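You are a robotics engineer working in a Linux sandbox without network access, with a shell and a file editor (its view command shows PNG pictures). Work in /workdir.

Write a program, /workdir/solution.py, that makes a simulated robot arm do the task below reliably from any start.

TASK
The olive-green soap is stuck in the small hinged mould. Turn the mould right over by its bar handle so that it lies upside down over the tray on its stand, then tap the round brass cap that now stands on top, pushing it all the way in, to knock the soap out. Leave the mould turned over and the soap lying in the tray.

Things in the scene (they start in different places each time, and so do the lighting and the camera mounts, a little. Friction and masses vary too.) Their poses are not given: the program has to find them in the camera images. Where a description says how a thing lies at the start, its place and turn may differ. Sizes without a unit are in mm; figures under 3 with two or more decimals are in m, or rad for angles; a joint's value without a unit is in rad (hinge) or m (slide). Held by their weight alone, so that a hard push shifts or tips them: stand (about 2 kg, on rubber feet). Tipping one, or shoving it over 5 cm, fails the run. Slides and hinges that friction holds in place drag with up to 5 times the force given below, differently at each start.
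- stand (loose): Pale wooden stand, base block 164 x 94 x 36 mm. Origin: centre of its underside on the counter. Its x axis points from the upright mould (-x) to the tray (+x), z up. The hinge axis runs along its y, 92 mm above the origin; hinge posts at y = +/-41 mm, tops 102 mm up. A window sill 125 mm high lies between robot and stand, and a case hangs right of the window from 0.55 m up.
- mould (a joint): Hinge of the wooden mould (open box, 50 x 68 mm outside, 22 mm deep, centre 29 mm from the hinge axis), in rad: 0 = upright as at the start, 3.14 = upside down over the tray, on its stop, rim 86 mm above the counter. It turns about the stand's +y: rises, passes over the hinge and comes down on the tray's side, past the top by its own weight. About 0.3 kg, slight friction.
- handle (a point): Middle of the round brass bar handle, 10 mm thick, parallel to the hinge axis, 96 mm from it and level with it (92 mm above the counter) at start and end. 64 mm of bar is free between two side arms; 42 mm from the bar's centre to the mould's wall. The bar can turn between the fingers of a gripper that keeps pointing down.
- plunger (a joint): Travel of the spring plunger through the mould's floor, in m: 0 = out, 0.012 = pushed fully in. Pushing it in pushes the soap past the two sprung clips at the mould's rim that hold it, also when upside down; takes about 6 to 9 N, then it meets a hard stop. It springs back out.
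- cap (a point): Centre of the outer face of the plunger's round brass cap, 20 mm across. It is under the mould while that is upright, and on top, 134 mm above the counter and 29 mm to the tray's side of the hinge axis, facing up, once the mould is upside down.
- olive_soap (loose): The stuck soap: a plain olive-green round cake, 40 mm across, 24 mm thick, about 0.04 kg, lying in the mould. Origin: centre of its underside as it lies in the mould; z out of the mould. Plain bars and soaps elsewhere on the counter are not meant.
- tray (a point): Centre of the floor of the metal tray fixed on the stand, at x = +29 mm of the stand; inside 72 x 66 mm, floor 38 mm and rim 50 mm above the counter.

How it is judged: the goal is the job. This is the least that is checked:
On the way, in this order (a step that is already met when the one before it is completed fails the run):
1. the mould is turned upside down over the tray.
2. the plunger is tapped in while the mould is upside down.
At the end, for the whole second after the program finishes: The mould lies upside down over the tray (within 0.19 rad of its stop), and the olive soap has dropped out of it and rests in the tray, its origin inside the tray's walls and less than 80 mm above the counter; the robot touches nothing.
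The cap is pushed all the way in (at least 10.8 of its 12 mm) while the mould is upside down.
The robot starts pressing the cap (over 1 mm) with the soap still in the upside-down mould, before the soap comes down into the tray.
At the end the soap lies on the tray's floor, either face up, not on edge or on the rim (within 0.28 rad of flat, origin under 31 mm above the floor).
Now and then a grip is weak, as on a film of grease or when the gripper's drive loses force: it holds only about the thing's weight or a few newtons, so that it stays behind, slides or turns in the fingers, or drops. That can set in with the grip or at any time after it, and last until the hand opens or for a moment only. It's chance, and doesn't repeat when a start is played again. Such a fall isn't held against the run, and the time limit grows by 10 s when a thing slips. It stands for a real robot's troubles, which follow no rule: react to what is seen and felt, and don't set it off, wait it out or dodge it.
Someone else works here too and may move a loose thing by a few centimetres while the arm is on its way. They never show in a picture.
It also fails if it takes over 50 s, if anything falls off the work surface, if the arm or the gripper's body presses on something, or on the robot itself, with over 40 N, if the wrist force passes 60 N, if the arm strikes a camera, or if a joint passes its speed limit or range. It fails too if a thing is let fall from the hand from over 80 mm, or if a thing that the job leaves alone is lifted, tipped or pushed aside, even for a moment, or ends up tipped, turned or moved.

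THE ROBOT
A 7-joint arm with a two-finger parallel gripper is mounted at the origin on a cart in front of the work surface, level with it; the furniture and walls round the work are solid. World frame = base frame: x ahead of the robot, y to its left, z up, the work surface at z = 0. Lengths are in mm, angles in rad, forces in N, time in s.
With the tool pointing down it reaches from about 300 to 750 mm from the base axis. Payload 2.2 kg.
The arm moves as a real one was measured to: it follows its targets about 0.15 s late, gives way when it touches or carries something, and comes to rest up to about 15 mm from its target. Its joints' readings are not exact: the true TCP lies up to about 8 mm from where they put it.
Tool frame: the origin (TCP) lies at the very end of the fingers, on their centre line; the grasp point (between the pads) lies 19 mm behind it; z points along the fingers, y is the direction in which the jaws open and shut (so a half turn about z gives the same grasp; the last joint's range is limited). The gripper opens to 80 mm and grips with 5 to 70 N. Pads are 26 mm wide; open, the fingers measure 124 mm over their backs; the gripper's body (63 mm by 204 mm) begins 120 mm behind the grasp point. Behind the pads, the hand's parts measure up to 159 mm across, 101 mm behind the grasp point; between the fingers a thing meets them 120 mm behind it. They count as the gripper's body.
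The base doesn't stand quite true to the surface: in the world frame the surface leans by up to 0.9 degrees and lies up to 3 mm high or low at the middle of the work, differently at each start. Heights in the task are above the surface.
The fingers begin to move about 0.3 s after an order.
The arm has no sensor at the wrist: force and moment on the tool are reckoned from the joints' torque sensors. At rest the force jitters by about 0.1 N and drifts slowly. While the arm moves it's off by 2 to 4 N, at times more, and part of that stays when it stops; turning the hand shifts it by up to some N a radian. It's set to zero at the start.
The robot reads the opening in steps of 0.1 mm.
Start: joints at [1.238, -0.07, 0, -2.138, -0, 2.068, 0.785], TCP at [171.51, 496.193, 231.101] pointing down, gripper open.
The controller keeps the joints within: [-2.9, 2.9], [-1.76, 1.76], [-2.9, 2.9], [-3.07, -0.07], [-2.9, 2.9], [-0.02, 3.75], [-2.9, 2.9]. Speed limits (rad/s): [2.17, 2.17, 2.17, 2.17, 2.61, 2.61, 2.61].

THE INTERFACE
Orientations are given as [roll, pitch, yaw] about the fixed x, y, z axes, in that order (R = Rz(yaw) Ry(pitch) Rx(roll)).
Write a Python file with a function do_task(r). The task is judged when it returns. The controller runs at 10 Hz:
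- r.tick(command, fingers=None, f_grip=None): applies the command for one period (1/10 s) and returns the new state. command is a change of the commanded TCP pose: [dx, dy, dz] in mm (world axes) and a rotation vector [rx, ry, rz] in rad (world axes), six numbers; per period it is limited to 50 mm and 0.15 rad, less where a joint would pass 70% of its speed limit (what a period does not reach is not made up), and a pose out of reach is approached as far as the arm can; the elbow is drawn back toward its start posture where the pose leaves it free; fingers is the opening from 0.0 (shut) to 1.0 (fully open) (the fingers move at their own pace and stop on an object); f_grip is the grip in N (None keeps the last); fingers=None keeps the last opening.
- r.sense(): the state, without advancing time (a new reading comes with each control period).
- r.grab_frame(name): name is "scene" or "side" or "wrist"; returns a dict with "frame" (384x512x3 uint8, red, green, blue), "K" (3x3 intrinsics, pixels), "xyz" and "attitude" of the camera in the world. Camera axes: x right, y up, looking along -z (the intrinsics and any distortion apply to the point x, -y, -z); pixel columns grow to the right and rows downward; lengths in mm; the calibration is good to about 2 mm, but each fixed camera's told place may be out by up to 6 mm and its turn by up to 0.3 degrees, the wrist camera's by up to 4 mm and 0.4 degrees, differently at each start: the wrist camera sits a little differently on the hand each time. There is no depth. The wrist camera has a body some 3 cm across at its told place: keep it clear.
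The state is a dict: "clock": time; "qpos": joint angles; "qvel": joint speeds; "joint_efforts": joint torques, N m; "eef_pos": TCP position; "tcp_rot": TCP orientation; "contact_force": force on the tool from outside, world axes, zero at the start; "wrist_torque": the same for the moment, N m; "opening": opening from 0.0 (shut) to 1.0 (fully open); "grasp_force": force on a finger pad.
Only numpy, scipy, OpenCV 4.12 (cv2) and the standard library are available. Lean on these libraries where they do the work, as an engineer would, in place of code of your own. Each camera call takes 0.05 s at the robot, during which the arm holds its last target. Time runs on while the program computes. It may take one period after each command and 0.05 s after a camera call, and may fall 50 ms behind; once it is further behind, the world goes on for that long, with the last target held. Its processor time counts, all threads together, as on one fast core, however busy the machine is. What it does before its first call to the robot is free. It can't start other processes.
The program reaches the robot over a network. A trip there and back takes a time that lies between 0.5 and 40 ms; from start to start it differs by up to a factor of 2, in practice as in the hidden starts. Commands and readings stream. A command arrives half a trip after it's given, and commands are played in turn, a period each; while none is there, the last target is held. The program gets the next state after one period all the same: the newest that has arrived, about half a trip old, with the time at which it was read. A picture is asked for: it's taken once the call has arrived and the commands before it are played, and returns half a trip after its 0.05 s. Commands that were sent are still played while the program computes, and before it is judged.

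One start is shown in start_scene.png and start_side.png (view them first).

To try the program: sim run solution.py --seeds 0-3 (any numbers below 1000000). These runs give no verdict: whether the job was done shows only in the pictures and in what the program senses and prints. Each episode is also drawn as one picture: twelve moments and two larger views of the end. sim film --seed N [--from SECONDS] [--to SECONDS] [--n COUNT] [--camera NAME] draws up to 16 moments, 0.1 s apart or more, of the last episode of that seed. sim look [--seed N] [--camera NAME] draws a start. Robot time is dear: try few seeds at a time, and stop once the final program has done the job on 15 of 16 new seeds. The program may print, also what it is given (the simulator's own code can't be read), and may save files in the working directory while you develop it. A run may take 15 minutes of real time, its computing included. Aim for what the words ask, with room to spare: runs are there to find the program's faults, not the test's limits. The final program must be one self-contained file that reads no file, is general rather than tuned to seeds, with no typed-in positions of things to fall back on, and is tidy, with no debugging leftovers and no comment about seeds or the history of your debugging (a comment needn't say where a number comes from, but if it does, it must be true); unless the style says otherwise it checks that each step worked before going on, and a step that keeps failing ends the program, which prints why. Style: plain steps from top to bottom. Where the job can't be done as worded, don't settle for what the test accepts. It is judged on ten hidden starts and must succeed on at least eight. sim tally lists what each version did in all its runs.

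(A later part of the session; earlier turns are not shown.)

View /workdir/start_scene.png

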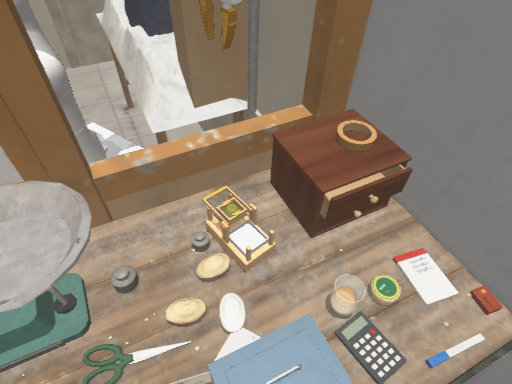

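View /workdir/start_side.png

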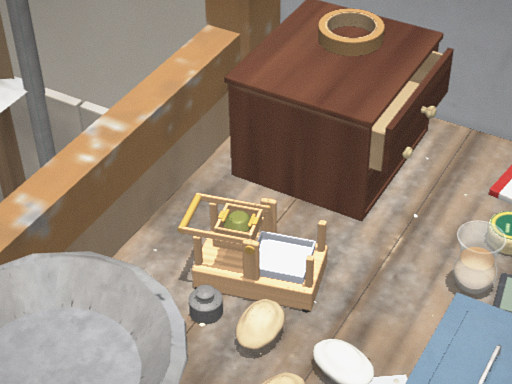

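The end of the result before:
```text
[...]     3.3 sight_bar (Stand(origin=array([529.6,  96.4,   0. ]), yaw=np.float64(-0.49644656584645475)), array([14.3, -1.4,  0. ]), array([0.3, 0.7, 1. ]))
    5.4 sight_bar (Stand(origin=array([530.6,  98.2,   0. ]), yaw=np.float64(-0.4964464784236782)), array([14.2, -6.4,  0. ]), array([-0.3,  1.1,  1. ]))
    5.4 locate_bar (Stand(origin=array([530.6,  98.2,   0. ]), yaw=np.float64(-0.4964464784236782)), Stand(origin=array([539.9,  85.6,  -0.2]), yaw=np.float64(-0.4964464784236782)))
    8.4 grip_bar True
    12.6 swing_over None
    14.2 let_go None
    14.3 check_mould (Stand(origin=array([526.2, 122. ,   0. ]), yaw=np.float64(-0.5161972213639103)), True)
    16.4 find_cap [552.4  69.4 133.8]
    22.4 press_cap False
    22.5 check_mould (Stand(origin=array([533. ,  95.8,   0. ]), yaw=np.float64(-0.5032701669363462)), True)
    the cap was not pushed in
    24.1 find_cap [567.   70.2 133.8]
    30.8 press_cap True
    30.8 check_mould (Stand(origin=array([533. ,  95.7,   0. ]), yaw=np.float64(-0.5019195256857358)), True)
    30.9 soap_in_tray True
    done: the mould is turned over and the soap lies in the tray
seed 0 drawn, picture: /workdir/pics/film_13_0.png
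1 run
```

View /workdir/pics/film_13_0.png

```bash
cd /workdir; cat > v.py <<'E'
from u import *
import sys,clr,c5,solution as S
np.set_printoptions(precision=1,suppress=True,linewidth=200)
clr.CASE[:]=S.WINDOW.apply([[224,78,0],[355,78,0],[355,-50,0],[224,-50,0]])[:,:2]
L,F,RES=pickle.load(open(f'd/r{sys.argv[1]}.pkl','rb'))
for ph,p,tr,q,s in L:
    if ph in sys.argv[2:]:
        R=Ro.from_euler('xyz',s['tcp_rot']);print(ph[:5],'%.1f'%s['clock'],s['eef_pos'],s['eef_pos']-p,'tr',tr,'F',s['contact_force'],'%.1f'%(s['opening']*80),'clr %.0f %.0f %.0f'%(clr.clear(s['qpos']).min(),*c5.hand(s['eef_pos'],R)))
im=[]
for n,ph,f,s in F:
    x=f['frame'][...,::-1].copy()
    if n=='side':x=cv2.resize(x[110:302,130:386],None,fx=2,fy=2,interpolation=cv2.INTER_CUBIC)
    if n=='scene':x=cv2.resize(x[160:256,200:328],None,fx=4,fy=4,interpolation=cv2.INTER_CUBIC)
    cv2.putText(x,f'{ph} {s["clock"]:.1f}',(5,20),0,.6,(255,255,255),2);im.append(x)
im=im[2:];im+=[im[0]*0]*(-len(im)%4)
cv2.imwrite('m.png',np.vstack([np.hstack(im[i:i+4]) for i in range(0,len(im),4)]))
E
python3 v.py 533036 grip_bar swing_over let_go press_cap
```

View /workdir/m.png

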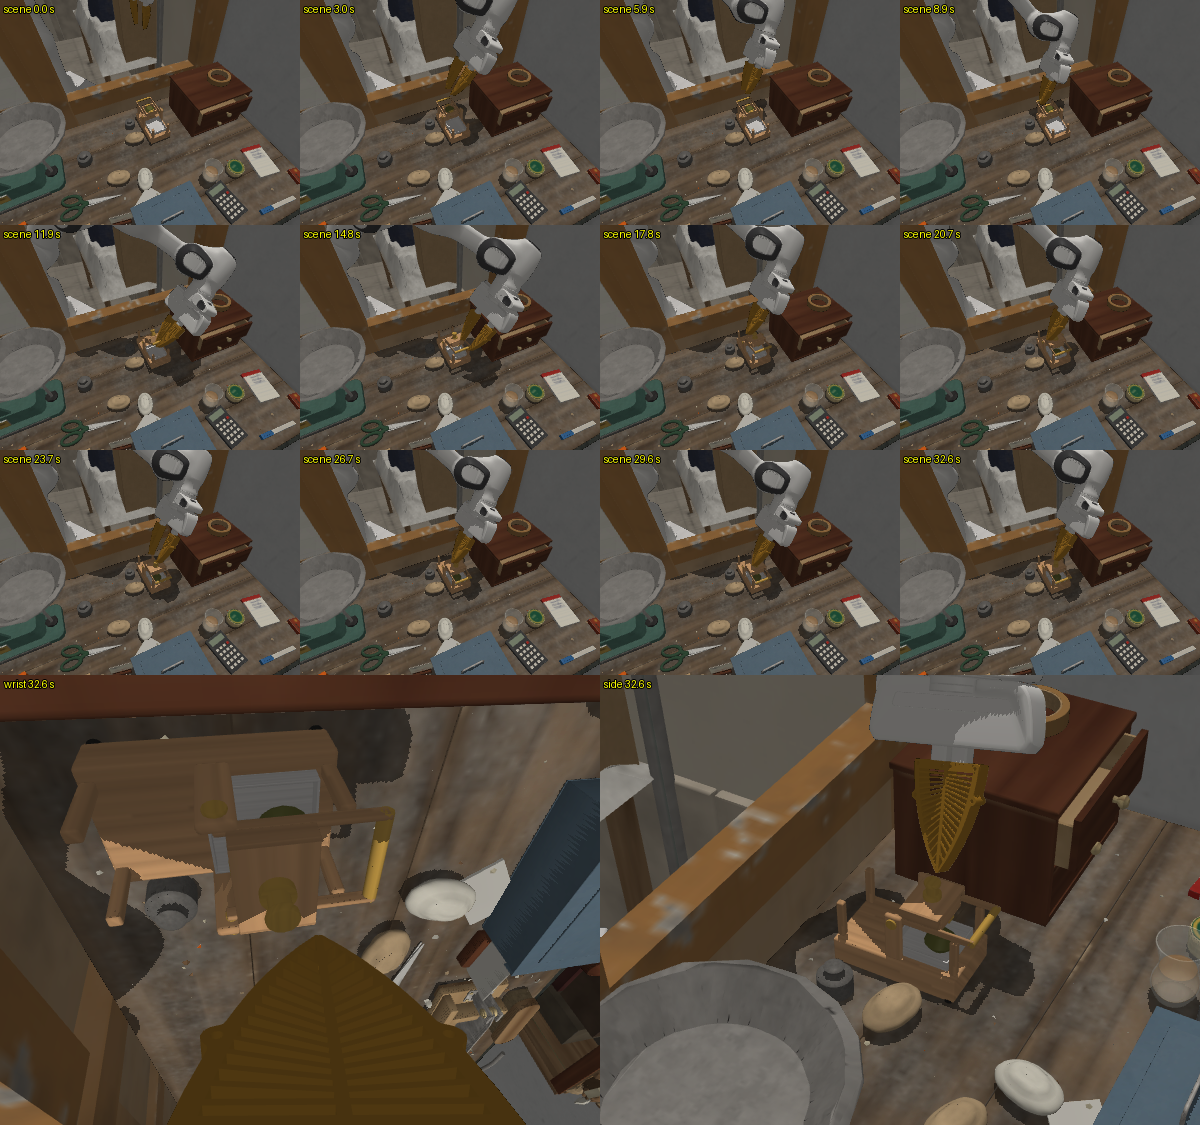

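```text
grip_ 5.5 [457.9 159.2 137.9] [ 0.5 -0.5  1. ] tr [ 5.5 -1.8  1.3] F [-0.2 -1.3 -4.2] 40.0 clr 32 68 66
grip_ 5.6 [457.9 159.3 137.9] [0.7 1.3 3.7] tr [ 5.5 -1.8  1.3] F [-0.1 -1.3 -4.3] 40.0 clr 32 68 66
grip_ 5.7 [458.2 158.7 137.8] [1.3 3.6 7.7] tr [ 5.5 -1.8  1.3] F [ 0.  -1.2 -3.9] 40.0 clr 31 68 66
grip_ 5.8 [458.2 156.9 136.3] [ 1.8  5.4 11.5] tr [ 5.5 -1.8  1.3] F [ 0.5 -0.7 -3.4] 40.0 clr 31 66 65
grip_ 5.9 [457.6 153.5 132.6] [ 1.6  5.8 13.2] tr [ 5.5 -1.8  1.3] F [ 1.6 -0.4 -3.3] 40.0 clr 30 62 62
grip_ 6.0 [456.6 149.3 127.6] [ 1.   5.3 13.6] tr [ 5.5 -1.8  1.3] F [ 1.6 -1.2 -2.9] 40.0 clr 30 57 58
grip_ 6.1 [455.6 145.1 122.4] [ 0.1  4.4 14.1] tr [ 5.5 -1.8  1.3] F [ 1.5 -0.  -3.8] 40.0 clr 29 52 55
grip_ 6.2 [454.8 141.4 117.5] [-0.7  3.9 14.8] tr [ 5.5 -1.8  1.3] F [ 1.6 -0.2 -3.5] 40.0 clr 28 47 53
grip_ 6.3 [454.4 138.2 112.4] [-1.1  3.9 15.5] tr [ 5.5 -1.8  1.3] F [ 1.7 -0.6 -3.8] 40.0 clr 28 42 51
grip_ 6.4 [454.2 135.  106.9] [-1.3  4.  15.7] tr [ 5.5 -1.8  1.3] F [ 2.3 -0.4 -3.3] 40.0 clr 27 37 48
grip_ 6.5 [454.2 131.8 101.2] [-1.3  4.  15.6] tr [ 5.5 -1.8  1.3] F [ 1.4 -0.4 -2.8] 40.0 clr 27 32 47
grip_ 6.6 [454.3 128.7  95.3] [-1.3  3.3 14. ] tr [ 5.5 -1.8  1.3] F [ 1.2 -0.6 -2.9] 40.0 clr 27 26 46
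grip_ 6.7 [454.3 125.6  89.8] [-1.2  1.8 11.4] tr [ 5.5 -1.8  1.3] F [ 1.  -0.2 -3. ] 40.0 clr 27 21 45
grip_ 6.8 [454.4 123.2  85.4] [-1.1  0.2  8.4] tr [ 5.5 -1.8  1.3] F [ 0.8 -0.2 -3.5] 40.0 clr 26 17 40
grip_ 6.9 [454.7 121.8  82.7] [-0.9 -1.2  5.7] tr [ 5.5 -1.8  1.3] F [ 0.5  0.1 -3.7] 40.0 clr 26 15 37
grip_ 7.0 [454.9 121.2  81.7] [-0.6 -1.8  4.7] tr [ 5.5 -1.8  1.3] F [ 0.4  0.  -3.3] 40.0 clr 26 14 36
grip_ 7.1 [455.1 121.3  81.7] [-0.4 -1.7  4.7] tr [ 5.7 -1.2 -0.3] F [ 0.3 -0.1 -3.3] 40.0 clr 26 14 36
grip_ 7.2 [455.2 121.6  81.6] [-0.4 -1.3  4.6] tr [ 5.9 -0.6 -1.9] F [ 0.3 -0.2 -3.2] 40.0 clr 26 14 36
grip_ 7.3 [455.2 122.2  81.1] [-0.4 -0.7  4.1] tr [ 6.  -0.2 -3.6] F [ 0.8 -0.5 -3.4] 40.0 clr 27 14 36
grip_ 7.4 [455.1 122.8  79.6] [-0.5 -0.2  2.6] tr [ 6.1  0.1 -5. ] F [ 0.9 -1.1 -3.3] 40.0 clr 27 14 34
grip_ 7.5 [455.  123.1  77.6] [-0.5  0.1  0.6] tr [ 6.3  0.2 -5.9] F [ 1.5 -1.6 -3.6] 40.0 clr 27 13 32
grip_ 7.6 [455.  123.2  75.8] [-0.5  0.2 -1.1] tr [ 6.3  0.2 -5.9] F [ 1.7 -1.1 -3.5] 40.0 clr 28 12 31
grip_ 7.7 [455.1 123.2  74.8] [-0.5  0.2 -2.2] tr [ 6.3  0.2 -5.9] F [ 1.9 -0.8 -3.5] 40.0 clr 28 12 29
grip_ 7.8 [455.2 123.1  74.6] [-0.4  0.1 -2.4] tr [ 6.3  0.2 -5.9] F [ 2.  -0.7 -3.4] 40.0 clr 28 11 29
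grip_ 7.9 [455.2 123.1  74.6] [-0.3  0.2 -2.4] tr [ 6.3  0.2 -5.9] F [ 2.  -0.7 -3.6] 37.3 clr 28 11 29
grip_ 8.0 [455.2 123.2  74.5] [-0.3  0.2 -2.5] tr [ 6.3  0.2 -5.9] F [ 2.  -0.8 -3.5] 28.5 clr 28 11 29
grip_ 8.1 [455.2 123.2  74.5] [-0.3  0.2 -2.5] tr [ 6.3  0.2 -5.9] F [ 2.1 -0.7 -3.5] 18.6 clr 28 11 29
grip_ 8.2 [455.  123.3  74.4] [-0.5  0.3 -2.6] tr [ 6.3  0.2 -5.9] F [-4.5  2.7 -3.2] 8.8 clr 28 12 29
grip_ 8.3 [454.6 123.6  74.1] [-0.9  0.7 -2.9] tr [ 5.6  0.5 -6.1] F [-1.4 -1.  -1. ] 7.5 clr 28 12 29
grip_ 8.4 [454.5 123.7  74.1] [-1.   0.7 -2.9] tr [ 5.5  0.6 -6.1] F [-1.  -1.6 -0.7] 7.5 clr 28 12 29
swing 8.5 [454.5 123.7  74.1] [-1.1  0.8 -4.7] tr [ 5.5  0.6 -6.1] F [-0.9 -1.7 -0.3] 7.5 clr 28 12 29
swing 8.6 [454.5 123.7  74.1] [-1.3  1.  -8.5] tr [ 5.5  0.6 -6.1] F [-1.  -1.6  0.1] 7.5 clr 28 12 29
swing 8.7 [454.6 123.7  74.1] [ -1.5   1.3 -14. ] tr [ 5.5  0.6 -6.1] F [-2.3 -1.7 -0.5] 7.5 clr 28 12 29
swing 8.8 [454.8 123.7  74.4] [ -1.8   1.7 -21.1] tr [ 5.5  0.6 -6.1] F [-3.1 -1.5 -5.3] 7.5 clr 28 12 29
swing 8.9 [454.8 123.6  75.6] [ -3.2   2.7 -26.7] tr [ 5.5  0.6 -6.1] F [-4.3 -0.7 -8.2] 7.5 clr 28 12 30
swing 9.0 [454.8 123.4  80.2] [ -4.6   3.5 -28.8] tr [ 5.5  0.6 -6.1] F [-5.7 -1.7 -9. ] 7.5 clr 28 12 34
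swing 9.1 [456.1 123.   87.6] [ -5.2   4.4 -27.9] tr [ 5.5  0.5 -6.1] F [-6.5 -1.8 -9.3] 7.5 clr 27 14 42
swing 9.2 [458.1 122.2  96. ] [ -5.8   5.2 -25.8] tr [ 5.4  0.3 -6.1] F [-6.  -0.3 -8.3] 7.5 clr 27 17 43
swing 9.3 [459.6 120.9 104.4] [ -6.8   5.5 -23.7] tr [ 5.4  0.3 -6.1] F [-5.9 -0.1 -6.9] 7.5 clr 26 21 45
swing 9.4 [461.8 119.2 112.8] [ -8.    5.9 -21.2] tr [ 5.4  0.3 -6.1] F [-4.3  0.1 -8. ] 7.5 clr 26 26 49
swing 9.5 [464.7 117.1 120.9] [ -8.9   6.1 -18.8] tr [ 5.4  0.3 -6.1] F [-4.7 -0.8 -7.9] 7.5 clr 25 32 53
swing 9.6 [467.8 115.  127.9] [ -9.8   6.3 -17.6] tr [ 5.4  0.3 -6.1] F [-5.4 -0.5 -7.4] 7.5 clr 26 37 56
swing 9.7 [471.  112.9 133.8] [-11.5   7.  -16.6] tr [ 5.4  0.3 -6.1] F [-6.  -1.6 -6.3] 7.5 clr 26 41 57
swing 9.8 [474.5 110.5 139.4] [-12.8   7.4 -16. ] tr [ 5.3  0.2 -6.1] F [-6.5 -1.1 -6. ] 7.5 clr 28 44 60
swing 9.9 [478.6 107.8 145. ] [-14.3   7.9 -14.6] tr [ 5.3  0.1 -6.1] F [-6.1 -0.7 -5.2] 7.5 clr 29 48 63
swing 10.0 [483.5 104.7 150.4] [-15.3   8.  -13. ] tr [ 5.3  0.1 -6.1] F [-7.4 -1.1 -3.3] 7.5 clr 30 52 66
swing 10.1 [488.9 101.4 155.4] [-15.9   8.1 -11.4] tr [ 5.2 -0.  -6.1] F [-6.9  0.2 -3.9] 7.5 clr 31 55 68
swing 10.2 [494.8  97.9 159.8] [-16.5   8.2  -9.5] tr [ 5.2 -0.  -6.1] F [-5.5  0.1 -3.5] 7.5 clr 32 59 70
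swing 10.3 [501.2  94.1 163.7] [-16.6   7.9  -8.1] tr [ 5.2 -0.  -6.1] F [-5.7 -1.1 -3.3] 7.5 clr 33 62 73
swing 10.4 [508.1  90.1 166.7] [-16.5   7.7  -6.1] tr [ 5.2 -0.  -6.1] F [-5.8 -0.4 -2.1] 7.5 clr 34 64 74
swing 10.5 [515.1  86.  169.1] [-16.2   7.3  -4.8] tr [ 5.2 -0.  -6.1] F [-5.   0.5 -2.3] 7.6 clr 36 66 75
swing 10.6 [522.2  81.8 170.7] [-15.7   6.9  -3.3] tr [ 5.2 -0.  -6.1] F [-5.4 -0.3 -1.8] 7.6 clr 37 66 76
swing 10.7 [529.4  77.6 171.5] [-15.1   6.4  -2. ] tr [ 5.2 -0.  -6.1] F [-4.3 -1.2 -1.4] 7.6 clr 36 66 74
swing 10.8 [536.5  73.4 171.7] [-14.4   5.8  -1. ] tr [ 5.2 -0.  -6.1] F [-5.1 -0.9 -0.8] 7.6 clr 35 65 73
swing 10.9 [543.7  69.2 171.3] [-13.6   5.2   0.4] tr [ 5.2 -0.  -6.1] F [-4.9 -1.1 -1.5] 7.6 clr 34 63 72
swing 11.0 [550.7  65.  170.1] [-12.9   4.5   1. ] tr [ 5.2 -0.  -6.1] F [-3.7 -1.2 -2.6] 7.6 clr 33 60 71
swing 11.1 [557.5  61.  168.2] [-12.2   3.8   2.4] tr [ 5.2 -0.  -6.1] F [-4.2 -1.6 -3.2] 7.6 clr 33 57 69
swing 11.2 [564.1  57.1 165.7] [-11.7   3.3   3.2] tr [ 5.2 -0.  -6.2] F [-4.4 -2.3 -3. ] 7.6 clr 32 53 66
swing 11.3 [570.4  53.4 162.5] [-11.    2.7   4. ] tr [ 5.1 -0.1 -6.3] F [-5.1 -2.5 -3.4] 7.6 clr 32 49 63
swing 11.4 [576.5  50.  158.6] [-10.4   2.1   4.8] tr [ 4.9 -0.2 -6.4] F [-4.6 -2.3 -3.1] 7.6 clr 32 45 60
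swing 11.5 [582.3  46.7 154.1] [-9.9  1.6  5.2] tr [ 4.8 -0.2 -6.5] F [-3.5 -2.1 -3.6] 7.6 clr 32 40 57
swing 11.6 [587.6  43.8 149.1] [-9.1  0.9  5.8] tr [ 4.8 -0.2 -6.6] F [-3.  -1.6 -3.3] 7.6 clr 33 36 53
swing 11.7 [591.8  41.5 144.2] [-9.3  0.8  6.5] tr [ 4.8 -0.2 -6.6] F [-2.6 -1.5 -2.7] 7.6 clr 33 32 50
swing 11.8 [595.   39.7 140. ] [-9.9  0.8  8.4] tr [ 4.8 -0.2 -6.6] F [-1.5 -0.8 -2.5] 7.5 clr 33 28 48
swing 11.9 [597.6  38.3 136.1] [-10.6   1.   10.7] tr [ 4.8 -0.2 -6.6] F [-1.1 -0.7 -2.6] 7.5 clr 33 26 46
swing 12.0 [600.9  36.7 131. ] [-10.6   0.9  11.9] tr [ 4.8 -0.2 -6.6] F [-0.8 -0.5 -2.7] 7.5 clr 32 22 42
swing 12.1 [604.4  35.1 124.8] [-9.3  0.3 12.4] tr [ 4.8 -0.2 -6.6] F [-1.3 -0.6 -2.9] 7.5 clr 31 19 39
swing 12.2 [607.6  33.8 118.4] [-7.8 -0.3 11.1] tr [ 4.8 -0.2 -6.6] F [-2.3 -0.6 -3.4] 7.5 clr 30 15 36
swing 12.3 [610.3  32.7 112. ] [-6.3 -0.9  8.1] tr [ 4.8 -0.2 -6.6] F [-3.1  0.3 -2.6] 7.5 clr 29 11 33
swing 12.4 [612.3  32.  106.8] [-4.8 -1.5  4.5] tr [ 4.8 -0.2 -6.6] F [-3.1  0.3 -1.8] 7.5 clr 28 7 31
swing 12.5 [613.4  31.6 103.5] [-3.8 -1.8  1.2] tr [ 4.8 -0.2 -6.6] F [-2.7 -0.2 -2.2] 7.5 clr 27 5 30
swing 12.6 [613.8  31.5 102.1] [-3.3 -1.9 -0.1] tr [ 4.8 -0.2 -6.6] F [-2.3 -0.2 -2.2] 7.5 clr 27 5 30
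let_g 12.7 [613.8  31.5 102. ] [-3.3 -1.9 -0.3] tr [ 4.8 -0.2 -6.6] F [-2.4 -0.4 -2.2] 7.5 clr 27 5 30
let_g 12.8 [613.8  31.5 102. ] [-3.3 -1.9 -0.3] tr [ 4.8 -0.2 -6.6] F [-2.4 -0.4 -2.2] 7.5 clr 27 5 30
let_g 12.9 [613.8  31.5 102. ] [-3.3 -1.9 -0.3] tr [ 4.8 -0.2 -6.6] F [-2.4 -0.4 -2.1] 7.5 clr 27 5 30
let_g 13.0 [614.3  31.7 101.9] [-2.8 -1.8 -0.4] tr [ 4.8 -0.2 -6.6] F [-1.  -1.3 -3.4] 10.3 clr 27 5 29
let_g 13.1 [617.   32.2 101.3] [-0.1 -1.3 -1. ] tr [ 4.8 -0.2 -6.6] F [ 0.1 -1.1 -3.8] 18.9 clr 27 5 29
let_g 13.2 [617.9  32.2 101.1] [ 0.8 -1.3 -1.2] tr [ 4.8 -0.2 -6.6] F [-0.5 -1.1 -3.9] 25.1 clr 27 5 28
let_g 13.3 [618.1  32.1 101. ] [ 0.9 -1.3 -1.3] tr [ 4.8 -0.2 -6.6] F [-0.6 -1.3 -4.1] 25.9 clr 27 5 28
let_g 13.4 [618.1  32.1 101. ] [ 0.6 -1.9 -3.7] tr [ 4.8 -0.2 -6.6] F [-0.6 -1.3 -4. ] 26.0 clr 27 5 28
let_g 13.5 [618.1  32.1 100.9] [-0.  -3.1 -8.5] tr [ 4.8 -0.2 -6.6] F [-0.8 -1.3 -3.9] 26.0 clr 27 5 28
let_g 13.6 [618.4  32.3 101.2] [ -0.7  -4.9 -15.5] tr [ 4.8 -0.2 -6.6] F [-0.9 -1.7 -4.6] 26.0 clr 27 6 28
let_g 13.7 [621.1  33.2 103.5] [  0.7  -6.3 -22.8] tr [ 4.8 -0.2 -6.6] F [-1.  -2.3 -5.8] 26.0 clr 27 9 28
let_g 13.8 [626.6  35.2 108.5] [  4.8  -6.8 -27.4] tr [ 4.8 -0.2 -6.6] F [-1.4 -1.7 -7.5] 26.0 clr 27 15 30
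let_g 13.9 [627.9  37.8 115.3] [  5.1  -6.  -27.8] tr [ 4.8 -0.2 -6.6] F [-2.  -0.8 -7.6] 26.0 clr 26 23 35
let_g 14.0 [629.4  40.6 124.4] [  6.   -4.5 -23.5] tr [ 4.8 -0.2 -6.6] F [-2.8 -1.  -6.2] 26.0 clr 26 32 41
let_g 14.1 [631.2  42.8 133.3] [  7.5  -2.9 -17. ] tr [ 4.8 -0.2 -6.6] F [-0.9 -0.9 -5.9] 26.0 clr 26 42 49
let_g 14.2 [633.2  44.1 139.4] [  9.4  -1.6 -10.9] tr [ 4.8 -0.2 -6.6] F [-0.5 -1.1 -5. ] 26.0 clr 26 48 54
press 16.5 [557.6  85.5 176. ] [-1.6 -1.   1.8] tr [-0.5 -5.7  4. ] F [ 1.5 -0.9 -4.8] 60.0 clr 30 90 80
press 16.6 [557.3  85.3 175.7] [-1.4 -0.3  2.5] tr [-0.5 -5.7  4. ] F [ 1.8 -0.6 -4.8] 60.0 clr 30 89 80
press 16.7 [557.3  85.1 175.7] [-0.5  1.3  4.2] tr [-0.5 -5.7  4. ] F [ 1.8 -0.3 -4.6] 60.0 clr 30 89 80
press 16.8 [556.5  83.9 175.1] [0.1 3.  6.4] tr [-0.5 -5.7  4. ] F [ 1.7 -0.1 -4.8] 57.2 clr 30 88 79
press 16.9 [554.8  81.5 173.6] [0.3 4.3 8.5] tr [-0.5 -5.7  4. ] F [ 2.  -0.4 -4. ] 48.4 clr 29 86 79
press 17.0 [553.2  78.3 170.8] [0.6 4.8 9.4] tr [-0.5 -5.7  4. ] F [ 1.6 -1.3 -4.1] 38.6 clr 28 83 77
press 17.1 [551.5  74.4 167. ] [0.8 4.6 9.2] tr [-0.5 -5.7  4. ] F [ 1.8 -0.8 -3.1] 28.7 clr 27 79 75
press 17.2 [549.7  70.3 163. ] [0.8 4.3 8.9] tr [-0.5 -5.7  4. ] F [ 1.4 -0.8 -3.4] 18.8 clr 25 75 73
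press 17.3 [547.7  66.5 159.3] [0.3 3.3 7.8] tr [-0.5 -5.7  4. ] F [ 1.5 -1.3 -4.1] 8.8 clr 24 71 72
press 17.4 [545.8  63.1 155.9] [-0.6  1.7  6.3] tr [-0.5 -5.7  4. ] F [ 1.7 -1.7 -4.1] 1.3 clr 22 68 72
press 17.5 [544.3  60.3 153.3] [-1.7 -0.1  4.6] tr [-0.5 -5.7  4. ] F [ 1.2 -2.8 -4.3] 0.5 clr 21 65 72
press 17.6 [543.2  58.6 151.7] [-2.8 -1.8  2.9] tr [-0.5 -5.7  4. ] F [ 1.  -2.5 -5.3] 0.5 clr 20 64 72
press 17.7 [542.7  57.9 151. ] [-3.3 -2.5  2.3] tr [-0.5 -5.7  4. ] F [ 0.6 -2.6 -5.4] 0.5 clr 19 63 73
press 17.8 [542.6  57.9 151.2] [-3.4 -2.6  2.5] tr [ 0.6 -4.8  3.2] F [ 0.6 -2.2 -5.4] 0.5 clr 19 64 73
press 17.9 [542.9  58.  151.3] [-3.1 -2.4  2.6] tr [ 1.8 -3.9  2.4] F [ 0.5 -2.2 -5.4] 0.5 clr 19 64 73
press 18.0 [543.4  58.3 151.2] [-2.6 -2.1  2.5] tr [ 2.9 -3.1  1.5] F [ 0.5 -2.4 -5.3] 0.5 clr 19 64 73
press 18.1 [543.9  58.7 151.2] [-2.1 -1.8  2.5] tr [ 3.8 -2.4  0.6] F [ 0.5 -2.3 -5. ] 0.5 clr 19 64 72
press 18.2 [544.4  59.  151.1] [-1.6 -1.4  2.4] tr [ 4.6 -1.7 -0.3] F [ 0.6 -2.6 -5.2] 0.5 clr 19 64 72
press 18.3 [544.7  59.7 151. ] [-1.3 -0.8  2.3] tr [ 5.1 -1.3 -1.1] F [ 0.2 -3.  -5.3] 0.5 clr 19 65 72
press 18.4 [544.9  60.4 150.9] [-1.1 -0.1  2.2] tr [ 5.6 -1.  -1.9] F [ 0.3 -3.7 -5.2] 0.5 clr 19 65 71
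press 18.5 [545.1  60.9 150.7] [-0.9  0.5  2. ] tr [ 5.9 -1.  -2.7] F [ 0.5 -3.8 -4.8] 0.5 clr 19 65 71
press 18.6 [545.2  61.2 150.2] [-0.8  0.7  3.3] tr [ 5.9 -1.  -2.7] F [ 0.5 -3.6 -4.4] 0.5 clr 19 64 70
press 18.7 [545.4  61.3 149.2] [-0.6  0.8  4.1] tr [ 5.9 -1.  -2.7] F [ 0.3 -3.4 -4.3] 0.5 clr 19 63 70
press 18.8 [545.1  61.1 147.7] [-0.9  0.7  4.4] tr [ 5.9 -1.  -2.7] F [ 0.3 -3.3 -3.6] 0.5 clr 20 61 69
press 18.9 [544.8  60.7 146.2] [-1.2  0.3  4.7] tr [ 5.9 -1.  -2.7] F [ 0.6 -3.4 -3.2] 0.5 clr 20 60 68
press 19.0 [544.7  60.4 144.5] [-1.3 -0.   4.8] tr [ 5.9 -1.  -2.7] F [ 1.1 -3.5 -2.9] 0.5 clr 20 58 67
press 19.1 [544.5  60.  143.1] [-1.5 -0.5  5.2] tr [ 5.9 -1.  -2.7] F [ 1.  -3.8 -2.5] 0.5 clr 21 56 66
press 19.2 [544.3  59.6 141.7] [-1.7 -0.8  5.6] tr [ 5.9 -1.  -2.7] F [ 1.1 -3.3 -2.1] 0.5 clr 21 55 65
press 19.3 [544.2  59.2 140.3] [-1.8 -1.2  6. ] tr [ 5.9 -1.  -2.7] F [ 0.9 -3.1 -2. ] 0.5 clr 21 53 64
press 19.4 [544.1  58.8 138.9] [-1.9 -1.6  6.4] tr [ 5.9 -1.  -2.7] F [ 0.2 -3.6 -2.2] 0.5 clr 22 52 63
press 19.5 [544.1  58.5 137.4] [-1.9 -1.9  6.7] tr [ 5.9 -1.  -2.7] F [ 0.6 -3.4 -1.6] 0.5 clr 22 50 63
press 19.6 [544.   58.2 135.9] [-2.  -2.3  7. ] tr [ 5.9 -1.  -2.7] F [ 1.1 -3.2 -1.1] 0.5 clr 22 48 62
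press 19.7 [544.   57.8 134.4] [-2.  -2.6  7.3] tr [ 5.9 -1.  -2.7] F [ 0.8 -2.8 -0.5] 0.5 clr 23 47 61
press 19.8 [544.3  57.6 132.7] [-1.7 -2.8  7.4] tr [ 5.9 -1.  -2.7] F [ 1.2 -3.3 -1.1] 0.5 clr 23 45 60
press 19.9 [544.8  57.3 130.5] [-1.2 -3.1  7. ] tr [ 5.9 -1.  -2.7] F [ 1.  -3.6 -1.3] 0.5 clr 24 43 59
press 20.0 [545.1  57.1 128.6] [-0.9 -3.3  6.8] tr [ 5.9 -1.  -2.7] F [ 0.9 -3.5 -0.7] 0.5 clr 24 41 58
press 20.1 [544.8  56.8 127.2] [-1.2 -3.6  7.3] tr [ 5.9 -1.  -2.7] F [ 0.8 -3.   0.6] 0.5 clr 24 39 57
press 20.2 [544.6  56.7 126.7] [-1.4 -3.8  8.6] tr [ 5.9 -1.  -2.7] F [ 0.7 -2.8  1.7] 0.5 clr 25 38 57
press 20.3 [544.5  56.6 126.5] [-1.5 -3.8 10.2] tr [ 5.9 -1.  -2.7] F [ 0.6 -2.8  2.4] 0.5 clr 25 38 57
press 20.4 [544.8  56.4 126. ] [-1.2 -4.  11.5] tr [ 5.9 -1.  -2.7] F [ 0.7 -3.4  3.5] 0.5 clr 25 38 57
press 20.5 [545.4  56.  125.2] [-0.6 -4.4 12.5] tr [ 5.9 -1.  -2.7] F [ 1.4 -3.5  3.7] 0.5 clr 25 37 56
press 20.6 [546.2  55.6 124.3] [ 0.2 -4.9 13.3] tr [ 5.9 -1.  -2.7] F [ 1.8 -3.7  4.1] 0.5 clr 25 36 56
press 20.7 [547.   55.1 123.1] [ 1.  -5.4 14. ] tr [ 5.9 -1.  -2.7] F [ 2.3 -3.8  4.1] 0.5 clr 25 34 55
press 20.8 [547.9  54.6 121.8] [ 1.9 -5.9 14.5] tr [ 5.9 -1.  -2.7] F [ 2.4 -3.9  4.8] 0.5 clr 25 33 55
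press 20.9 [548.8  54.1 120.3] [ 2.8 -6.4 14.8] tr [ 5.9 -1.  -2.7] F [ 2.6 -4.6  4.9] 0.5 clr 25 31 54
press 21.0 [549.8  53.6 118.6] [ 3.8 -6.9 14.9] tr [ 5.9 -1.  -2.7] F [ 2.9 -4.9  4.3] 0.5 clr 24 30 54
press 21.1 [550.3  53.3 117.6] [ 4.3 -7.2 13.9] tr [ 5.9 -1.  -2.7] F [ 1.5 -3.7  9. ] 0.5 clr 24 28 53
press 21.2 [550.3  53.3 117.7] [ 4.3 -7.1 14. ] tr [ 5.9 -1.  -2.7] F [ 1.4 -3.7  8.8] 0.5 clr 24 28 53
press 21.3 [550.3  53.3 117.7] [ 4.3 -7.1 13.9] tr [ 5.9 -1.  -2.7] F [ 1.4 -3.7  8.8] 0.5 clr 24 28 53
press 21.4 [550.3  53.3 117.7] [ 4.3 -7.1 11.9] tr [ 5.9 -1.  -2.7] F [ 1.3 -3.6  8.8] 0.5 clr 24 28 53
press 21.5 [550.3  53.3 117.7] [ 4.3 -7.1  7.9] tr [ 5.9 -1.  -2.7] F [ 1.3 -3.6  8.7] 0.5 clr 24 28 53
press 21.6 [550.4  53.3 117.8] [ 4.4 -7.1  1.9] tr [ 5.9 -1.  -2.7] F [ 0.7 -3.9  7.8] 0.5 clr 24 29 53
press 21.7 [550.7  53.4 118.1] [ 4.7 -7.  -5.9] tr [ 5.9 -1.  -2.7] F [-0.4 -4.4  4. ] 0.5 clr 24 29 53
press 21.8 [551.   53.6 119.2] [  5.   -6.8 -12.9] tr [ 5.9 -1.  -2.7] F [-1.6 -5.1 -0.7] 0.5 clr 24 30 53
press 21.9 [551.   53.5 121.5] [  5.   -6.9 -18.8] tr [ 5.9 -1.  -2.7] F [-1.3 -5.3 -3.7] 0.5 clr 24 33 54
press 22.0 [551.1  53.4 126.7] [  5.1  -7.1 -21.7] tr [ 5.9 -1.  -2.7] F [-2.1 -4.5 -5.4] 0.5 clr 24 38 56
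press 22.1 [552.1  54.2 134.6] [  6.1  -6.2 -21.9] tr [ 5.9 -1.  -2.7] F [-0.  -3.4 -5.3] 0.5 clr 22 47 59
press 22.2 [555.2  57.6 143.4] [  9.2  -2.8 -19.2] tr [ 5.9 -1.  -2.7] F [ 0.5 -2.7 -5.8] 0.5 clr 20 57 62
press 22.3 [557.2  60.2 151.7] [ 11.2  -0.3 -15. ] tr [ 5.9 -1.  -2.7] F [ 0.6 -1.2 -5.7] 0.5 clr 18 67 66
press 22.4 [557.6  60.6 157.8] [ 11.6   0.2 -10.9] tr [ 5.9 -1.  -2.7] F [ 1.2 -0.7 -5.4] 0.5 clr 17 73 71
press 24.2 [565.9  61.  177.2] [-0.1  0.7  2.7] tr [-8.3 -0.5  5.8] F [ 2.5 -2.4 -6.2] 60.0 clr 23 87 81
press 24.4 [565.4  60.8 177. ] [-0.2  0.5  3.8] tr [-8.3 -0.5  5.8] F [ 2.7 -2.7 -6. ] 60.0 clr 23 86 81
press 24.4 [565.1  60.7 176.7] [-0.1  0.2  6. ] tr [-8.3 -0.5  5.8] F [ 2.4 -2.8 -5.6] 60.0 clr 23 86 81
press 24.6 [564.1  60.5 175.8] [-0.2 -0.1  9. ] tr [-8.3 -0.5  5.8] F [ 2.3 -1.8 -5. ] 57.2 clr 23 85 81
press 24.6 [562.2  60.1 174.1] [-1.1 -0.7 12.3] tr [-8.3 -0.5  5.8] F [ 1.9 -1.6 -3.8] 48.4 clr 23 83 80
press 24.8 [559.3  59.6 171.4] [-3.1 -1.4 14.7] tr [-8.3 -0.5  5.8] F [ 0.9 -1.3 -4. ] 38.6 clr 24 79 78
press 24.9 [555.5  58.9 168.1] [-6.1 -2.3 15.2] tr [-8.3 -0.5  5.8] F [ 1.6 -1.6 -3.9] 28.7 clr 24 75 77
press 24.9 [552.2  58.4 164.7] [-8.9 -2.9 14.3] tr [-8.3 -0.5  5.8] F [ 1.  -1.5 -4. ] 18.8 clr 24 71 75
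press 25.1 [550.5  58.4 161.6] [-10.3  -3.   12.5] tr [-8.3 -0.5  5.8] F [ 1.3 -2.1 -4. ] 8.8 clr 24 68 74
press 25.1 [549.8  58.4 159.4] [-11.1  -3.   10.4] tr [-8.3 -0.5  5.8] F [ 1.4 -1.8 -4.3] 1.3 clr 24 66 72
press 25.2 [549.5  58.5 158.4] [-11.3  -2.9   9.3] tr [-8.3 -0.5  5.8] F [ 1.1 -2.  -4.3] 0.5 clr 24 65 72
press 25.4 [549.6  58.6 158.3] [-11.2  -2.8   9.2] tr [-4.3  0.5  2.6] F [ 1.  -1.8 -4.2] 0.5 clr 24 65 72
press 25.4 [550.1  58.9 158.1] [-10.7  -2.5   9. ] tr [-0.4  1.5 -0.7] F [ 0.8 -2.  -4. ] 0.5 clr 24 65 71
press 25.6 [551.5  59.8 156.2] [-9.3 -1.6  7.1] tr [ 3.3  2.4 -3.8] F [-0.2 -2.5 -3.3] 0.5 clr 24 64 69
press 25.6 [553.5  60.9 152.5] [-7.4 -0.5  3.4] tr [ 6.6  2.9 -6.3] F [-0.  -2.4 -3.5] 0.5 clr 26 60 66
press 25.8 [556.4  62.1 148.9] [-4.4  0.7 -0.2] tr [ 9.2  3.1 -7.5] F [-0.5 -2.2 -2.6] 0.5 clr 26 56 61
press 25.9 [559.8  63.  146.1] [-1.   1.7 -3. ] tr [10.7  2.8 -7.4] F [-0.8 -2.1 -3.2] 0.5 clr 26 53 57
press 25.9 [563.   63.3 144.6] [ 2.2  2.  -4.5] tr [11.1  2.3 -6.4] F [-0.5 -2.3 -2.8] 0.5 clr 27 52 55
press 26.1 [565.6  63.2 144.6] [ 4.7  1.9 -4.5] tr [10.3  1.6 -4.8] F [-0.6 -1.8 -2.6] 0.5 clr 26 52 54
press 26.1 [567.   62.9 145.5] [ 6.2  1.5 -1.7] tr [10.3  1.6 -4.8] F [-0.1 -2.1 -3.8] 0.5 clr 26 53 54
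press 26.2 [567.5  62.6 145.9] [6.6 1.2 0.5] tr [10.3  1.6 -4.8] F [-0.4 -2.2 -4.1] 0.5 clr 26 54 55
press 26.4 [567.4  62.5 145.6] [6.6 1.2 2. ] tr [10.3  1.6 -4.8] F [-0.3 -2.2 -4. ] 0.5 clr 26 53 54
press 26.4 [567.1  62.4 144.6] [6.2 1.  2.7] tr [10.3  1.6 -4.8] F [ 0.1 -2.4 -3.2] 0.5 clr 26 52 54
press 26.6 [566.6  62.1 143.2] [5.8 0.8 3.2] tr [10.3  1.6 -4.8] F [ 0.5 -2.2 -2.6] 0.5 clr 26 50 53
press 26.6 [566.4  62.  141.9] [5.6 0.7 3.6] tr [10.3  1.6 -4.8] F [ 0.6 -2.4 -2.5] 0.5 clr 26 49 52
press 26.8 [566.5  62.1 140.5] [5.6 0.7 4. ] tr [10.3  1.6 -4.8] F [ 0.8 -2.8 -2.3] 0.5 clr 26 47 51
press 26.9 [566.5  62.1 138.9] [5.7 0.7 4.2] tr [10.3  1.6 -4.8] F [ 0.4 -3.  -2. ] 0.5 clr 26 46 50
press 26.9 [566.6  62.1 137.3] [5.8 0.7 4.5] tr [10.3  1.6 -4.8] F [ 0.4 -2.6 -2. ] 0.5 clr 26 44 48
press 27.1 [566.7  62.1 135.8] [5.9 0.7 4.7] tr [10.3  1.6 -4.8] F [ 0.7 -2.4 -1.9] 0.5 clr 27 42 47
press 27.1 [566.7  62.1 134.2] [5.9 0.7 4.9] tr [10.3  1.6 -4.8] F [ 0.9 -2.4 -1.8] 0.5 clr 27 41 46
press 27.2 [566.8  62.1 132.7] [6.  0.7 5.2] tr [10.3  1.6 -4.8] F [ 1.  -1.8 -1.8] 0.5 clr 27 39 45
press 27.4 [566.8  62.1 131.2] [6.  0.7 5.5] tr [10.3  1.6 -4.8] F [ 1.1 -1.6 -0.3] 0.5 clr 27 37 44
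press 27.4 [566.8  62.1 131. ] [6.  0.7 7.1] tr [10.3  1.6 -4.8] F [ 1.1 -1.6  1.2] 0.5 clr 27 37 44
press 27.6 [566.8  62.1 130.8] [6.  0.7 8.7] tr [10.3  1.6 -4.8] F [ 0.9 -1.5  1.8] 0.5 clr 27 37 44
press 27.6 [566.8  62.1 130.4] [ 5.9  0.7 10.2] tr [10.3  1.6 -4.8] F [ 0.7 -1.2  3.5] 0.5 clr 27 37 44
press 27.8 [567.2  62.  130.1] [ 6.3  0.7 11.6] tr [10.3  1.6 -4.8] F [ 1.7 -2.5  3.8] 0.5 clr 27 36 43
press 27.9 [568.1  61.1 129.6] [ 7.3 -0.3 12.9] tr [10.3  1.6 -4.8] F [ 0.  -0.8  5.8] 0.5 clr 27 36 43
press 27.9 [568.   61.1 129.4] [ 7.2 -0.2 14.5] tr [10.3  1.6 -4.8] F [ 0.1 -0.8  7.1] 0.5 clr 27 36 43
press 28.1 [568.   61.1 129.1] [ 7.2 -0.2 16.1] tr [10.3  1.6 -4.8] F [ 0.1 -0.6  8.6] 0.5 clr 27 36 43
press 28.1 [568.   61.1 128.9] [ 7.2 -0.2 16.6] tr [10.3  1.6 -4.8] F [ 0.2 -0.5 10. ] 0.5 clr 27 35 43
press 28.2 [568.   61.1 128.8] [ 7.2 -0.2 17.3] tr [10.3  1.6 -4.8] F [ 0.1 -0.6 10.8] 0.5 clr 27 35 43
press 28.4 [568.   61.1 128.7] [ 7.2 -0.2 18. ] tr [10.3  1.6 -4.8] F [ 0.1 -0.5 11.3] 0.5 clr 27 35 42
press 28.4 [568.2  61.  128.4] [ 7.3 -0.3 18.5] tr [10.3  1.6 -4.8] F [ 0.7 -0.8 12.3] 0.5 clr 27 35 42
press 28.6 [568.2  61.  128.3] [ 7.3 -0.3 19.2] tr [10.3  1.6 -4.8] F [ 0.7 -0.9 12.6] 0.5 clr 27 35 42
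press 28.6 [568.2  61.  128.3] [ 7.3 -0.3 20. ] tr [10.3  1.6 -4.8] F [ 0.9 -0.8 13.1] 0.5 clr 27 35 42
press 28.8 [568.1  61.  128.1] [ 7.3 -0.3 20.7] tr [10.3  1.6 -4.8] F [ 0.8 -0.7 13.9] 0.5 clr 27 35 42
press 28.9 [568.1  61.  128.1] [ 7.3 -0.3 21.4] tr [10.3  1.6 -4.8] F [ 0.8 -0.5 14.4] 0.5 clr 27 34 42
press 28.9 [568.1  61.  128. ] [ 7.3 -0.3 22.1] tr [10.3  1.6 -4.8] F [ 0.8 -0.6 15.3] 0.5 clr 27 34 42
press 29.1 [568.1  61.  127.9] [ 7.3 -0.3 22.8] tr [10.3  1.6 -4.8] F [ 0.7 -0.6 15.9] 0.5 clr 27 34 42
press 29.1 [568.1  61.  127.8] [ 7.3 -0.4 23.5] tr [10.3  1.6 -4.8] F [ 0.8 -0.6 16.6] 0.5 clr 27 34 42
press 29.2 [568.1  61.  127.7] [ 7.3 -0.4 24.2] tr [10.3  1.6 -4.8] F [ 0.7 -0.6 17.2] 0.5 clr 27 34 42
press 29.4 [568.1  61.  127.6] [ 7.3 -0.4 24.9] tr [10.3  1.6 -4.8] F [ 0.7 -0.5 18. ] 0.5 clr 27 34 42
press 29.4 [568.1  61.  127.5] [ 7.3 -0.4 24.8] tr [10.3  1.6 -4.8] F [ 0.7 -0.4 18.5] 0.5 clr 27 34 42
press 29.6 [568.1  61.  127.5] [ 7.3 -0.4 24.8] tr [10.3  1.6 -4.8] F [ 0.6 -0.4 18.7] 0.5 clr 27 34 42
press 29.6 [568.1  61.  127.5] [ 7.3 -0.4 24.8] tr [10.3  1.6 -4.8] F [ 0.7 -0.4 18.5] 0.5 clr 27 34 42
press 29.8 [568.1  61.  127.5] [ 7.3 -0.4 22.7] tr [10.3  1.6 -4.8] F [ 0.7 -0.3 18.5] 0.5 clr 27 34 42
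press 29.9 [568.1  61.  127.5] [ 7.3 -0.4 18.6] tr [10.3  1.6 -4.8] F [ 0.7 -0.2 18.2] 0.5 clr 27 34 42
press 29.9 [568.3  61.  127.7] [ 7.5 -0.4 12.6] tr [10.3  1.6 -4.8] F [-0.  -0.5 16.8] 0.5 clr 27 34 42
press 30.1 [568.6  61.  128. ] [ 7.8 -0.4  4.6] tr [10.3  1.6 -4.8] F [-1.4 -0.9 14. ] 0.5 clr 27 34 42
press 30.1 [569.2  61.  128.6] [ 8.3 -0.4 -3.1] tr [10.3  1.6 -4.8] F [-2.4 -1.3  9.4] 0.5 clr 27 35 42
press 30.2 [569.7  60.9 129.8] [  8.9  -0.5 -10.2] tr [10.3  1.6 -4.8] F [-1.4 -1.8  1.8] 0.5 clr 27 37 42
press 30.4 [571.   60.8 131.4] [ 10.1  -0.5 -16.9] tr [10.3  1.6 -4.8] F [ 1.8 -2.8 -4.9] 0.5 clr 27 38 43
press 30.4 [574.5  61.2 135. ] [ 13.6  -0.1 -21.7] tr [10.3  1.6 -4.8] F [ 1.7 -2.5 -5.5] 0.5 clr 26 43 44
press 30.6 [577.6  62.6 140.7] [ 16.7   1.2 -22.2] tr [10.3  1.6 -4.8] F [ 1.2 -2.3 -6.2] 0.5 clr 26 50 47
press 30.6 [578.1  62.9 148.1] [ 17.3   1.6 -18.9] tr [10.3  1.6 -4.8] F [ 1.2 -1.9 -6. ] 0.5 clr 26 58 52
press 30.8 [577.9  62.9 155.2] [ 17.1   1.6 -13.9] tr [10.3  1.6 -4.8] F [ 0.7 -1.2 -4.9] 0.5 clr 26 65 58
```

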